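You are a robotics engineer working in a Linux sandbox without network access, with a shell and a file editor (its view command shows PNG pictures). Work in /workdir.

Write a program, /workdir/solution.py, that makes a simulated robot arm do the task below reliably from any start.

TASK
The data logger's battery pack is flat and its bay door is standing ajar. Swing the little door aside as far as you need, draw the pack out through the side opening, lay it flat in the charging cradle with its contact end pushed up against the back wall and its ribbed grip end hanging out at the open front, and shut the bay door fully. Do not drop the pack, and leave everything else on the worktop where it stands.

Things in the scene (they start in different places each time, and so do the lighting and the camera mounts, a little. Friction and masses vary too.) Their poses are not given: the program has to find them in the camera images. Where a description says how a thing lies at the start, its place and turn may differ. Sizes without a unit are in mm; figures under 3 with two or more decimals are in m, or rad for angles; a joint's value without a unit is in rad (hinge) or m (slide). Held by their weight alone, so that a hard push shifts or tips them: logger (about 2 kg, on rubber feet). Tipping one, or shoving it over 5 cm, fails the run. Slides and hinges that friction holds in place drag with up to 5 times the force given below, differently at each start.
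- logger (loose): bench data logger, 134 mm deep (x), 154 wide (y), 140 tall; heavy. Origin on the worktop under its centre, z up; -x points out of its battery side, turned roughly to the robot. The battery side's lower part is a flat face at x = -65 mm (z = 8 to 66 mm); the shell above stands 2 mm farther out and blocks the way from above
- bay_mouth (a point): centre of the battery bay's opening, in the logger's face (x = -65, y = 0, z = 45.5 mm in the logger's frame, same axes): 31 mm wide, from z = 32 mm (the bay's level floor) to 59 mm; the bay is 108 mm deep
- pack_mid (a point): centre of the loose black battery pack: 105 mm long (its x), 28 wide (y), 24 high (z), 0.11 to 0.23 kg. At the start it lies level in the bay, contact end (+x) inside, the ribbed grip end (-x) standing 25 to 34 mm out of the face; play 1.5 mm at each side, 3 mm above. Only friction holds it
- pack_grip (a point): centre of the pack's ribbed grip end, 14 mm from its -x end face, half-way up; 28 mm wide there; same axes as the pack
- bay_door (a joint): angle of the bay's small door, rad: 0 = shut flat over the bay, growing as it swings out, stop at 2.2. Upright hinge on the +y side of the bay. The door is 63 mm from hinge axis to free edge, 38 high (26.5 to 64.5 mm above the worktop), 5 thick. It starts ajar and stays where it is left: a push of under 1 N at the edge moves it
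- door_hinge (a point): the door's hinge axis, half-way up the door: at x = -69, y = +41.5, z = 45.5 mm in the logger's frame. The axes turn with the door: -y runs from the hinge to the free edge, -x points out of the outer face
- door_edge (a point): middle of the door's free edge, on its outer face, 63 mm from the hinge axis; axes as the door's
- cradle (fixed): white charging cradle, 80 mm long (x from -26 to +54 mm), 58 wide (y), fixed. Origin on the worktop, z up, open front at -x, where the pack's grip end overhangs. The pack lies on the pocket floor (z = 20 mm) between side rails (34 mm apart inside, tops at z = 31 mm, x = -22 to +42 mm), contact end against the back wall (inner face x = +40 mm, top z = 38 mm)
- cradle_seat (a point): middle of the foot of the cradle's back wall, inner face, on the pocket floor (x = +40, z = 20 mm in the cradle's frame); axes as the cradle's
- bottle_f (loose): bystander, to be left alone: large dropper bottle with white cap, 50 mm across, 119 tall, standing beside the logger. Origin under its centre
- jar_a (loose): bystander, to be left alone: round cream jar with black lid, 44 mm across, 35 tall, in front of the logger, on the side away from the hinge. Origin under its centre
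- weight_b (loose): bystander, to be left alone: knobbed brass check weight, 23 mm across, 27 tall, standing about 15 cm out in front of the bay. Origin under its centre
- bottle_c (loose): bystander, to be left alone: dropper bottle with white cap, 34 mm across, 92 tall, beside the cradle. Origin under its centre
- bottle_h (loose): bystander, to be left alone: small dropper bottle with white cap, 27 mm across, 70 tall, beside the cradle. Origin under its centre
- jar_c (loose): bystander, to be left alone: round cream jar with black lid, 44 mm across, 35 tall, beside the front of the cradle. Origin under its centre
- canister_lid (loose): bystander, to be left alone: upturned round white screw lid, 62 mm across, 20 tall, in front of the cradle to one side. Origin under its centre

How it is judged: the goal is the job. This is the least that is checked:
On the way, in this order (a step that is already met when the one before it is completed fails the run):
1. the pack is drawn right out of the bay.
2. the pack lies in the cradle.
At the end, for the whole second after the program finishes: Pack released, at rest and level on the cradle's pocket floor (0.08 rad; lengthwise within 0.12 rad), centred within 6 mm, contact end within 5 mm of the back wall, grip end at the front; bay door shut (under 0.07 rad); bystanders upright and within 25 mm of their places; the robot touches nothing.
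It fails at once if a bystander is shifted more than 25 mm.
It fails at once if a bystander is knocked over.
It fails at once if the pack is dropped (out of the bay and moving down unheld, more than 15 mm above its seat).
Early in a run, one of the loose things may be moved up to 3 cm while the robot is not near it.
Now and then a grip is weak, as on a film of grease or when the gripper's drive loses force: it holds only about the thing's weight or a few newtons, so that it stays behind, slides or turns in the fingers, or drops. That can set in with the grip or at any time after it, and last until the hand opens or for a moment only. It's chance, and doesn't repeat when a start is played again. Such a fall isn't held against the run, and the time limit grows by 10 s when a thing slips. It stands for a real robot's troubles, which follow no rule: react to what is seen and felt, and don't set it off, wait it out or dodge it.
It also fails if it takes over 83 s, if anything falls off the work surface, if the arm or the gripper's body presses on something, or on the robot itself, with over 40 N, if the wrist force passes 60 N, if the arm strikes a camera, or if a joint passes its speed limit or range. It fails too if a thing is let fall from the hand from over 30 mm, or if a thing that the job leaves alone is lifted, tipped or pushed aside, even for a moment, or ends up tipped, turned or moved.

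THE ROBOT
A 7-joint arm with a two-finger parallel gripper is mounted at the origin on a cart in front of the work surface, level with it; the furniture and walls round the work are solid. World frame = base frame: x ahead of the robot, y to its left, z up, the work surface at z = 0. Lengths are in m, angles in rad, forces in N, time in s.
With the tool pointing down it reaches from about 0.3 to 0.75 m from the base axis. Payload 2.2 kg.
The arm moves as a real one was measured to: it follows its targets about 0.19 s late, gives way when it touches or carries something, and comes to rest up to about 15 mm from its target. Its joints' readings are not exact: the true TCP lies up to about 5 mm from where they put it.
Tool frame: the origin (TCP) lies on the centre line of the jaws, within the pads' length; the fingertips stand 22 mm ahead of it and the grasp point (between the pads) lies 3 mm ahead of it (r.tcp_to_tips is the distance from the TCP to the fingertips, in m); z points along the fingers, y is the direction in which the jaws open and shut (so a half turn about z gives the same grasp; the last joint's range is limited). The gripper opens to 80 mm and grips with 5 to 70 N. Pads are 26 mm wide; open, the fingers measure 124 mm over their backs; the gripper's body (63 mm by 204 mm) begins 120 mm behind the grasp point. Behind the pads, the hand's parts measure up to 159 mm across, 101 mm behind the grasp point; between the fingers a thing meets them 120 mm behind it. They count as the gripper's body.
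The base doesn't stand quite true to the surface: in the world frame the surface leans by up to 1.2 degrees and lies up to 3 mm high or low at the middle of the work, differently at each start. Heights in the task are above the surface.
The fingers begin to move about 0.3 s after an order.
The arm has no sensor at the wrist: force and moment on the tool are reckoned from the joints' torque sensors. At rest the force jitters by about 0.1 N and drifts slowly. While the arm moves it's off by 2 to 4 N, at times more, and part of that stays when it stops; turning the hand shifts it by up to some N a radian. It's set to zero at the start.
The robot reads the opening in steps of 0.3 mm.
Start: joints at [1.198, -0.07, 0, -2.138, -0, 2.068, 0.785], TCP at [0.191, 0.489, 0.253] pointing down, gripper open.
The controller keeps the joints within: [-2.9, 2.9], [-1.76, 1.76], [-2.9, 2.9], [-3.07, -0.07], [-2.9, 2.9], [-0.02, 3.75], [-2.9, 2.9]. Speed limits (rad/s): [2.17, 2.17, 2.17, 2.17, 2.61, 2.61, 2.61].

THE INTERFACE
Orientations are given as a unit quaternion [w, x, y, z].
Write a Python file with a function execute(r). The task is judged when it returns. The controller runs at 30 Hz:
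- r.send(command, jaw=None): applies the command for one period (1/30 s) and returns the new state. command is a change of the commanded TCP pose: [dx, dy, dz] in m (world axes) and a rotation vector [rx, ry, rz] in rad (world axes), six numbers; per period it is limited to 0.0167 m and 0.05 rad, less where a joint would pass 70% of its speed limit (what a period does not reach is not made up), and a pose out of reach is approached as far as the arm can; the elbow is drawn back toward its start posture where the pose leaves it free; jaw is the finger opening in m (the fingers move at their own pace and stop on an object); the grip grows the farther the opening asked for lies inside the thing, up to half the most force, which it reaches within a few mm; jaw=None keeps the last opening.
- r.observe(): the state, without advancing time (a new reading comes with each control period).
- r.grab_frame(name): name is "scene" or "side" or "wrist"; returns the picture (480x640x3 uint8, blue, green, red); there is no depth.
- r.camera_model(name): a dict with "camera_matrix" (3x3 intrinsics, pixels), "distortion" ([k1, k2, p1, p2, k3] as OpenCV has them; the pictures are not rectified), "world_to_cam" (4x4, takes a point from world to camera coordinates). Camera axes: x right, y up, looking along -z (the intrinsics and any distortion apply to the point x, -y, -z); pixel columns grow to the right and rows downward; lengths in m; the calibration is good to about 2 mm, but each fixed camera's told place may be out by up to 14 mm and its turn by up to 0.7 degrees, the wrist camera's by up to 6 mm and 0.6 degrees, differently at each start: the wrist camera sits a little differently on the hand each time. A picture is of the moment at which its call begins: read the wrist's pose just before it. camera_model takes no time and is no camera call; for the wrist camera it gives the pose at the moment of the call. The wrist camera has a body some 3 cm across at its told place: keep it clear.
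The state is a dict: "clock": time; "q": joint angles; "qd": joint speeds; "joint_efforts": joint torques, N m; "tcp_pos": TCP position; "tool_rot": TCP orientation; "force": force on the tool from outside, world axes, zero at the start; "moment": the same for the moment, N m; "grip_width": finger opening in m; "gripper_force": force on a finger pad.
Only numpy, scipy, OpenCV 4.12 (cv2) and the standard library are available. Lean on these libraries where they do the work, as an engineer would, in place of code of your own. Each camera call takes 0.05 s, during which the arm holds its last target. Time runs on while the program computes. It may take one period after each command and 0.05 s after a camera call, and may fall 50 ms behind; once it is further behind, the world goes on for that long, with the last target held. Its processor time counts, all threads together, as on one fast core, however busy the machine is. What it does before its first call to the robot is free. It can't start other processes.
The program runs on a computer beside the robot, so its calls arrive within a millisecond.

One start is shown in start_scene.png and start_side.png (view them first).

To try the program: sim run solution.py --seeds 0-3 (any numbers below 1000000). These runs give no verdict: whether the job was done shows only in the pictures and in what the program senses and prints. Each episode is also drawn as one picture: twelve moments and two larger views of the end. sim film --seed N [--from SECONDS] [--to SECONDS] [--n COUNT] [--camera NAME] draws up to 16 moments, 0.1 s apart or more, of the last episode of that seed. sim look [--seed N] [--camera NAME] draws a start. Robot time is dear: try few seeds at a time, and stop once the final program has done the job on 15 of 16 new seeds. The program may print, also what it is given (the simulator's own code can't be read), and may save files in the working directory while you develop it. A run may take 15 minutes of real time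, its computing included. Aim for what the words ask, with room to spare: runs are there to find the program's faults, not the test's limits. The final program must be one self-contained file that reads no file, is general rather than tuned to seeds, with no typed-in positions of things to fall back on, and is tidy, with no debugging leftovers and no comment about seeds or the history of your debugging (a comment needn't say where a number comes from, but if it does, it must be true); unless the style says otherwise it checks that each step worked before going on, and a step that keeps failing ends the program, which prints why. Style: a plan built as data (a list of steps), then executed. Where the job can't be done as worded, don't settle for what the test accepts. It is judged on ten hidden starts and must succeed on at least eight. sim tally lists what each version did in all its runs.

```bash
cd /workdir; ls -la; sim --help; nproc; python3 -V
```

View /workdir/start_scene.png

View /workdir/start_side.png

```text
total 764
drwxr-xr-x  3 agent agent   4096 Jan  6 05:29 .
drwxr-xr-x 23 root  root    4096 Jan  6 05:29 ..
drwxr-xr-x  2 agent agent   4096 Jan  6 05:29 pics
-rw-r--r--  1 agent agent 321983 Jan  1  1970 start_scene.png
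-rw-r--r--  1 agent agent 442603 Jan  1  1970 start_side.png
usage: sim [-h] {run,look,film,tally} ...

positional arguments:
  {run,look,film,tally}

options:
  -h, --help            show this help message and exit
4
Python 3.13.15
```

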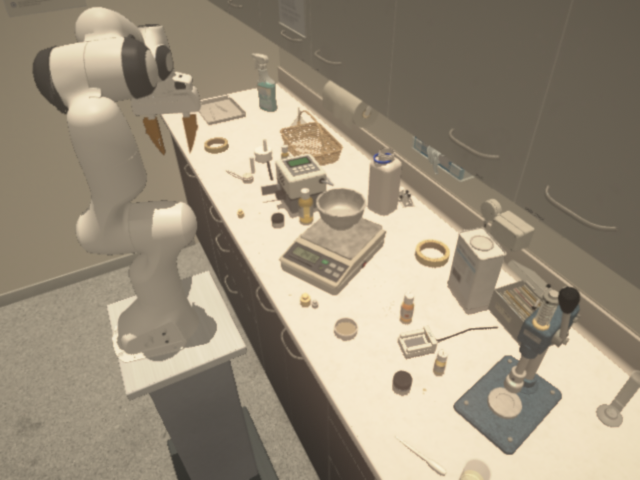

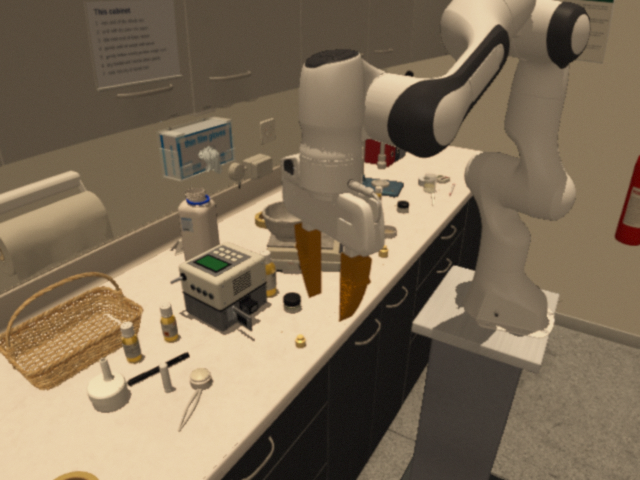

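```bash
cd /workdir; for c in run look film tally; do sim $c -h; done; ls pics; for s in 0 1 2 3; do sim look --seed $s; done; sim look --seed 0 --camera wrist; ls pics
```

```text
usage: sim run [-h] [--seeds SEEDS] [--film] program

positional arguments:
  program

options:
  -h, --help     show this help message and exit
  --seeds SEEDS
  --film
usage: sim look [-h] [--seed SEED] [--camera CAMERA]

options:
  -h, --help       show this help message and exit
  --seed SEED
  --camera CAMERA
usage: sim film [-h] [--seed SEED] [--from START] [--to STOP] [--n N]
                [--camera CAMERA]

options:
  -h, --help       show this help message and exit
  --seed SEED
  --from START
  --to STOP
  --n N
  --camera CAMERA
usage: sim tally [-h] [program]

positional arguments:
  program

options:
  -h, --help  show this help message and exit
picture: /workdir/pics/look_1.png
picture: /workdir/pics/look_2.png
picture: /workdir/pics/look_3.png
picture: /workdir/pics/look_4.png
picture: /workdir/pics/look_5.png
look_1.png
look_2.png
look_3.png
look_4.png
look_5.png
```

View /workdir/pics/look_1.png

View /workdir/pics/look_2.png

View /workdir/pics/look_3.png

View /workdir/pics/look_4.png

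View /workdir/pics/look_5.png

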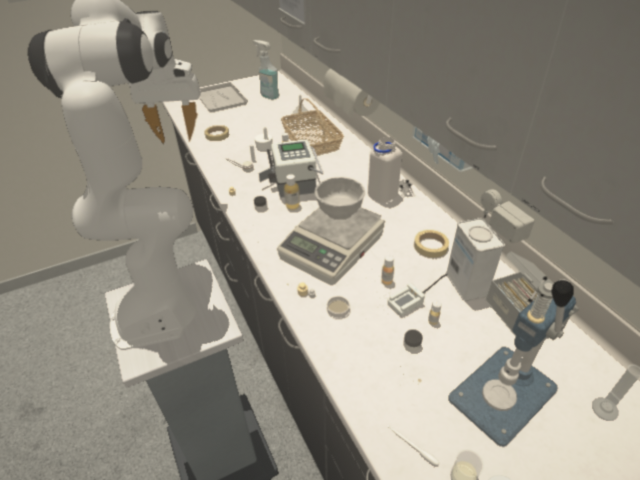

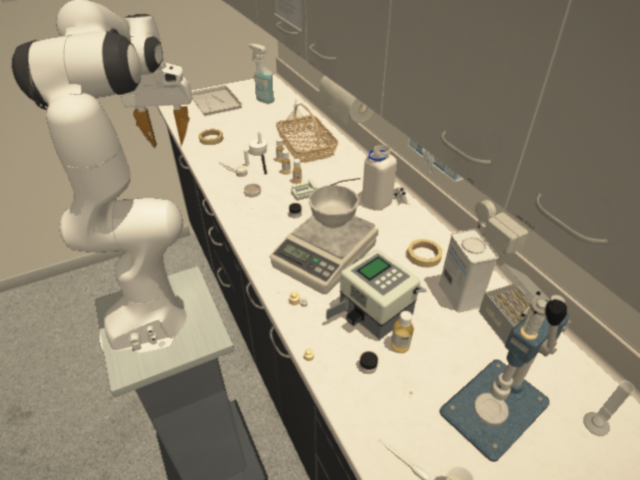

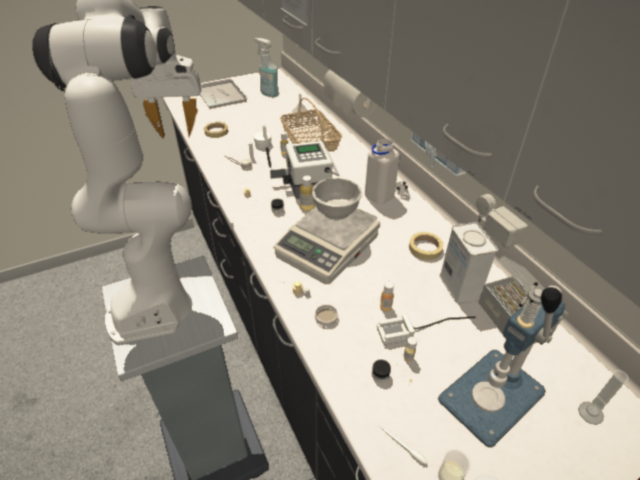

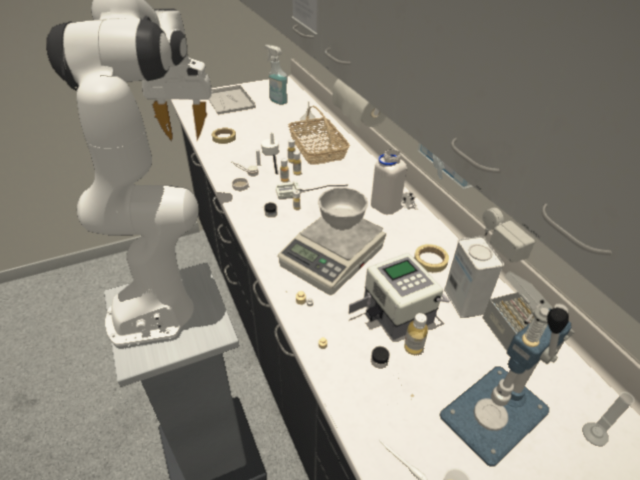

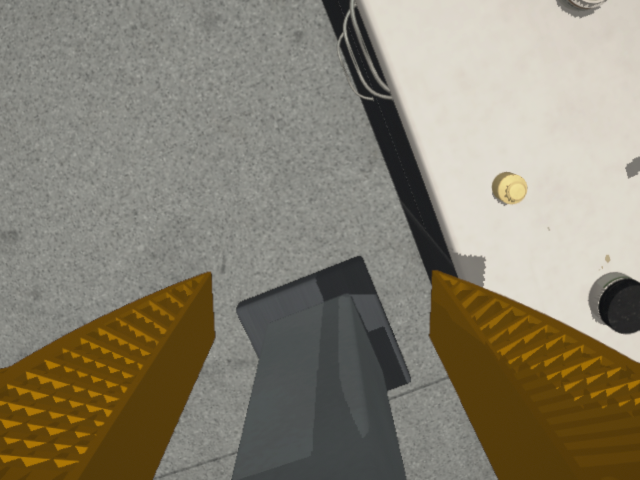

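```bash
cd /workdir; mkdir -p dev data; cat > dev/probe0.py <<'E'
import numpy as np, cv2
np.set_printoptions(precision=4,suppress=True,linewidth=150)
def execute(r):
    s=r.observe(); print(s); print(r.tcp_to_tips, [a for a in dir(r) if not a.startswith('_')])
    for n in ("scene","side","wrist"):
        m=r.camera_model(n); print(n,m); print(np.linalg.inv(m['world_to_cam']))
    import os; print(os.getcwd())
E
sim run dev/probe0.py --seeds 0-1
```

```text
seed 0: ran (1.3 s)
  peaks (forces smoothed over 0.04 s; joint_speed as a share of its limit): {'wrist_N': 0.07, 'joint_speed': 0.0}
  printed:
    {'clock': 0.0, 'q': array([ 1.198 , -0.0713, -0.0003, -2.1374, -0.    ,  2.0681,  0.785 ]), 'qd': array([-0.0007, -0.    , -0.0006,  0.0004,  0.0004,  0.0009,  0.0003]), 'joint_efforts': array([ -0.1358, -27.7069,  -0.1269,  22.3849,   0.5522,   2.296 ,  -0.0069]), 'tcp_pos': array([0.1915, 0.4893, 0.254 ]), 'tool_rot': array([-0.0006,  0.826 ,  0.5637,  0.0008]), 'force': array([0., 0., 0.]), 'moment': array([-0.0041, -0.0026, -0.0062]), 'gripper_force': 0.0, 'grip_width': 0.08050399999999999}
    0.022 ['Unreachable', 'camera_model', 'grab_frame', 'observe', 'send', 'tcp_to_tips']
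    scene {'camera_matrix': array([[458.466 ,   0.    , 319.0698],
           [  0.    , 458.466 , 242.1471],
           [  0.    ,   0.    ,   1.    ]]), 'distortion': array([-0.053,  0.   ,  0.   ,  0.   ,  0.   ]), 'world_to_cam': array([[ 0.8905, -0.4535, -0.0361, -0.3964],
           [ 0.3193,  0.5665,  0.7597, -0.2007],
           [-0.324 , -0.688 ,  0.6493, -1.2263],
           [ 0.    ,  0.    ,  0.    ,  1.    ]])}
    [[ 0.8905  0.3193 -0.324   0.0197]
     [-0.4535  0.5665 -0.688  -0.9098]
     [-0.0361  0.7597  0.6493  0.9344]
     [ 0.      0.      0.      1.    ]]
    side {'camera_matrix': array([[470.2462,   0.    , 330.9108],
           [  0.    , 470.2462, 241.7205],
           [  0.    ,   0.    ,   1.    ]]), 'distortion': array([-0.1149,  0.    ,  0.    ,  0.    ,  0.    ]), 'world_to_cam': array([[-0.8668, -0.4984, -0.0153,  0.4033],
           [ 0.2262, -0.4205,  0.8787, -0.1431],
           [-0.4443,  0.7582,  0.4772, -1.1598],
           [ 0.    ,  0.    ,  0.    ,  1.    ]])}
    [[-0.8668  0.2262 -0.4443 -0.1333]
     [-0.4984 -0.4205  0.7582  1.0202]
     [-0.0153  0.8787  0.4772  0.6854]
     [ 0.      0.      0.      1.    ]]
    wrist {'camera_matrix': array([[528.7916,   0.    , 322.0477],
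           [  0.    , 528.7916, 232.2226],
           [  0.    ,   0.    ,   1.    ]]), 'distortion': array([-0.1364,  0.    ,  0.    ,  0.    ,  0.    ]), 'world_to_cam': array([[ 0.9311, -0.3647,  0.001 , -0.0025],
           [ 0.3559,  0.9081, -0.2209, -0.4831],
           [ 0.0797,  0.206 ,  0.9753, -0.5379],
           [ 0.    ,  0.    ,  0.    ,  1.    ]])}
    [[ 0.9311  0.3559  0.0797  0.2171]
     [-0.3647  0.9081  0.206   0.5486]
     [ 0.001  -0.2209  0.9753  0.4179]
     [ 0.      0.      0.      1.    ]]
    /workdir
seed 1: ran (1.3 s)
  peaks (forces smoothed over 0.04 s; joint_speed as a share of its limit): {'wrist_N': 0.08, 'joint_speed': 0.0}
  printed:
    {'clock': 0.0, 'q': array([ 1.198 , -0.0713, -0.0003, -2.1374, -0.    ,  2.0681,  0.785 ]), 'qd': array([-0.0006, -0.0006,  0.0007,  0.0007,  0.0004,  0.0004,  0.0005]), 'joint_efforts': array([ -0.4509, -27.1883,  -0.4407,  22.5692,   0.6008,   2.3567,  -0.0067]), 'tcp_pos': array([0.1915, 0.4893, 0.254 ]), 'tool_rot': array([-0.0006,  0.826 ,  0.5637,  0.0008]), 'force': array([0., 0., 0.]), 'moment': array([ 0.0061, -0.0139,  0.0041]), 'gripper_force': 0.0, 'grip_width': 0.08050399999999999}
    0.022 ['Unreachable', 'camera_model', 'grab_frame', 'observe', 'send', 'tcp_to_tips']
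    scene {'camera_matrix': array([[458.466 ,   0.    , 319.0698],
           [  0.    , 458.466 , 242.1471],
           [  0.    ,   0.    ,   1.    ]]), 'distortion': array([-0.053,  0.   ,  0.   ,  0.   ,  0.   ]), 'world_to_cam': array([[ 0.8942, -0.4473, -0.017 , -0.4253],
           [ 0.3069,  0.5849,  0.7508, -0.2127],
           [-0.3259, -0.6766,  0.6604, -1.1998],
           [ 0.    ,  0.    ,  0.    ,  1.    ]])}
    [[ 0.8942  0.3069 -0.3259  0.0546]
     [-0.4473  0.5849 -0.6766 -0.8776]
     [-0.017   0.7508  0.6604  0.9447]
     [ 0.      0.      0.      1.    ]]
    side {'camera_matrix': array([[470.2462,   0.    , 330.9108],
           [  0.    , 470.2462, 241.7205],
           [  0.    ,   0.    ,   1.    ]]), 'distortion': array([-0.1149,  0.    ,  0.    ,  0.    ,  0.    ]), 'world_to_cam': array([[-0.8768, -0.4807,  0.0117,  0.3968],
           [ 0.2438, -0.4234,  0.8725, -0.1515],
           [-0.4145,  0.7679,  0.4884, -1.1799],
           [ 0.    ,  0.    ,  0.    ,  1.    ]])}
    [[-0.8768  0.2438 -0.4145 -0.1042]
     [-0.4807 -0.4234  0.7679  1.0327]
     [ 0.0117  0.8725  0.4884  0.7038]
     [ 0.      0.      0.      1.    ]]
    wrist {'camera_matrix': array([[528.7916,   0.    , 322.0477],
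           [  0.    , 528.7916, 232.2226],
           [  0.    ,   0.    ,   1.    ]]), 'distortion': array([-0.1364,  0.    ,  0.    ,  0.    ,  0.    ]), 'world_to_cam': array([[ 0.9312, -0.3646,  0.001 , -0.0025],
           [ 0.3558,  0.9081, -0.2209, -0.4831],
           [ 0.0797,  0.206 ,  0.9753, -0.5379],
           [ 0.    ,  0.    ,  0.    ,  1.    ]])}
    [[ 0.9312  0.3558  0.0797  0.2171]
     [-0.3646  0.9081  0.206   0.5486]
     [ 0.001  -0.2209  0.9753  0.4179]
     [ 0.      0.      0.      1.    ]]
    /workdir
2 run
```

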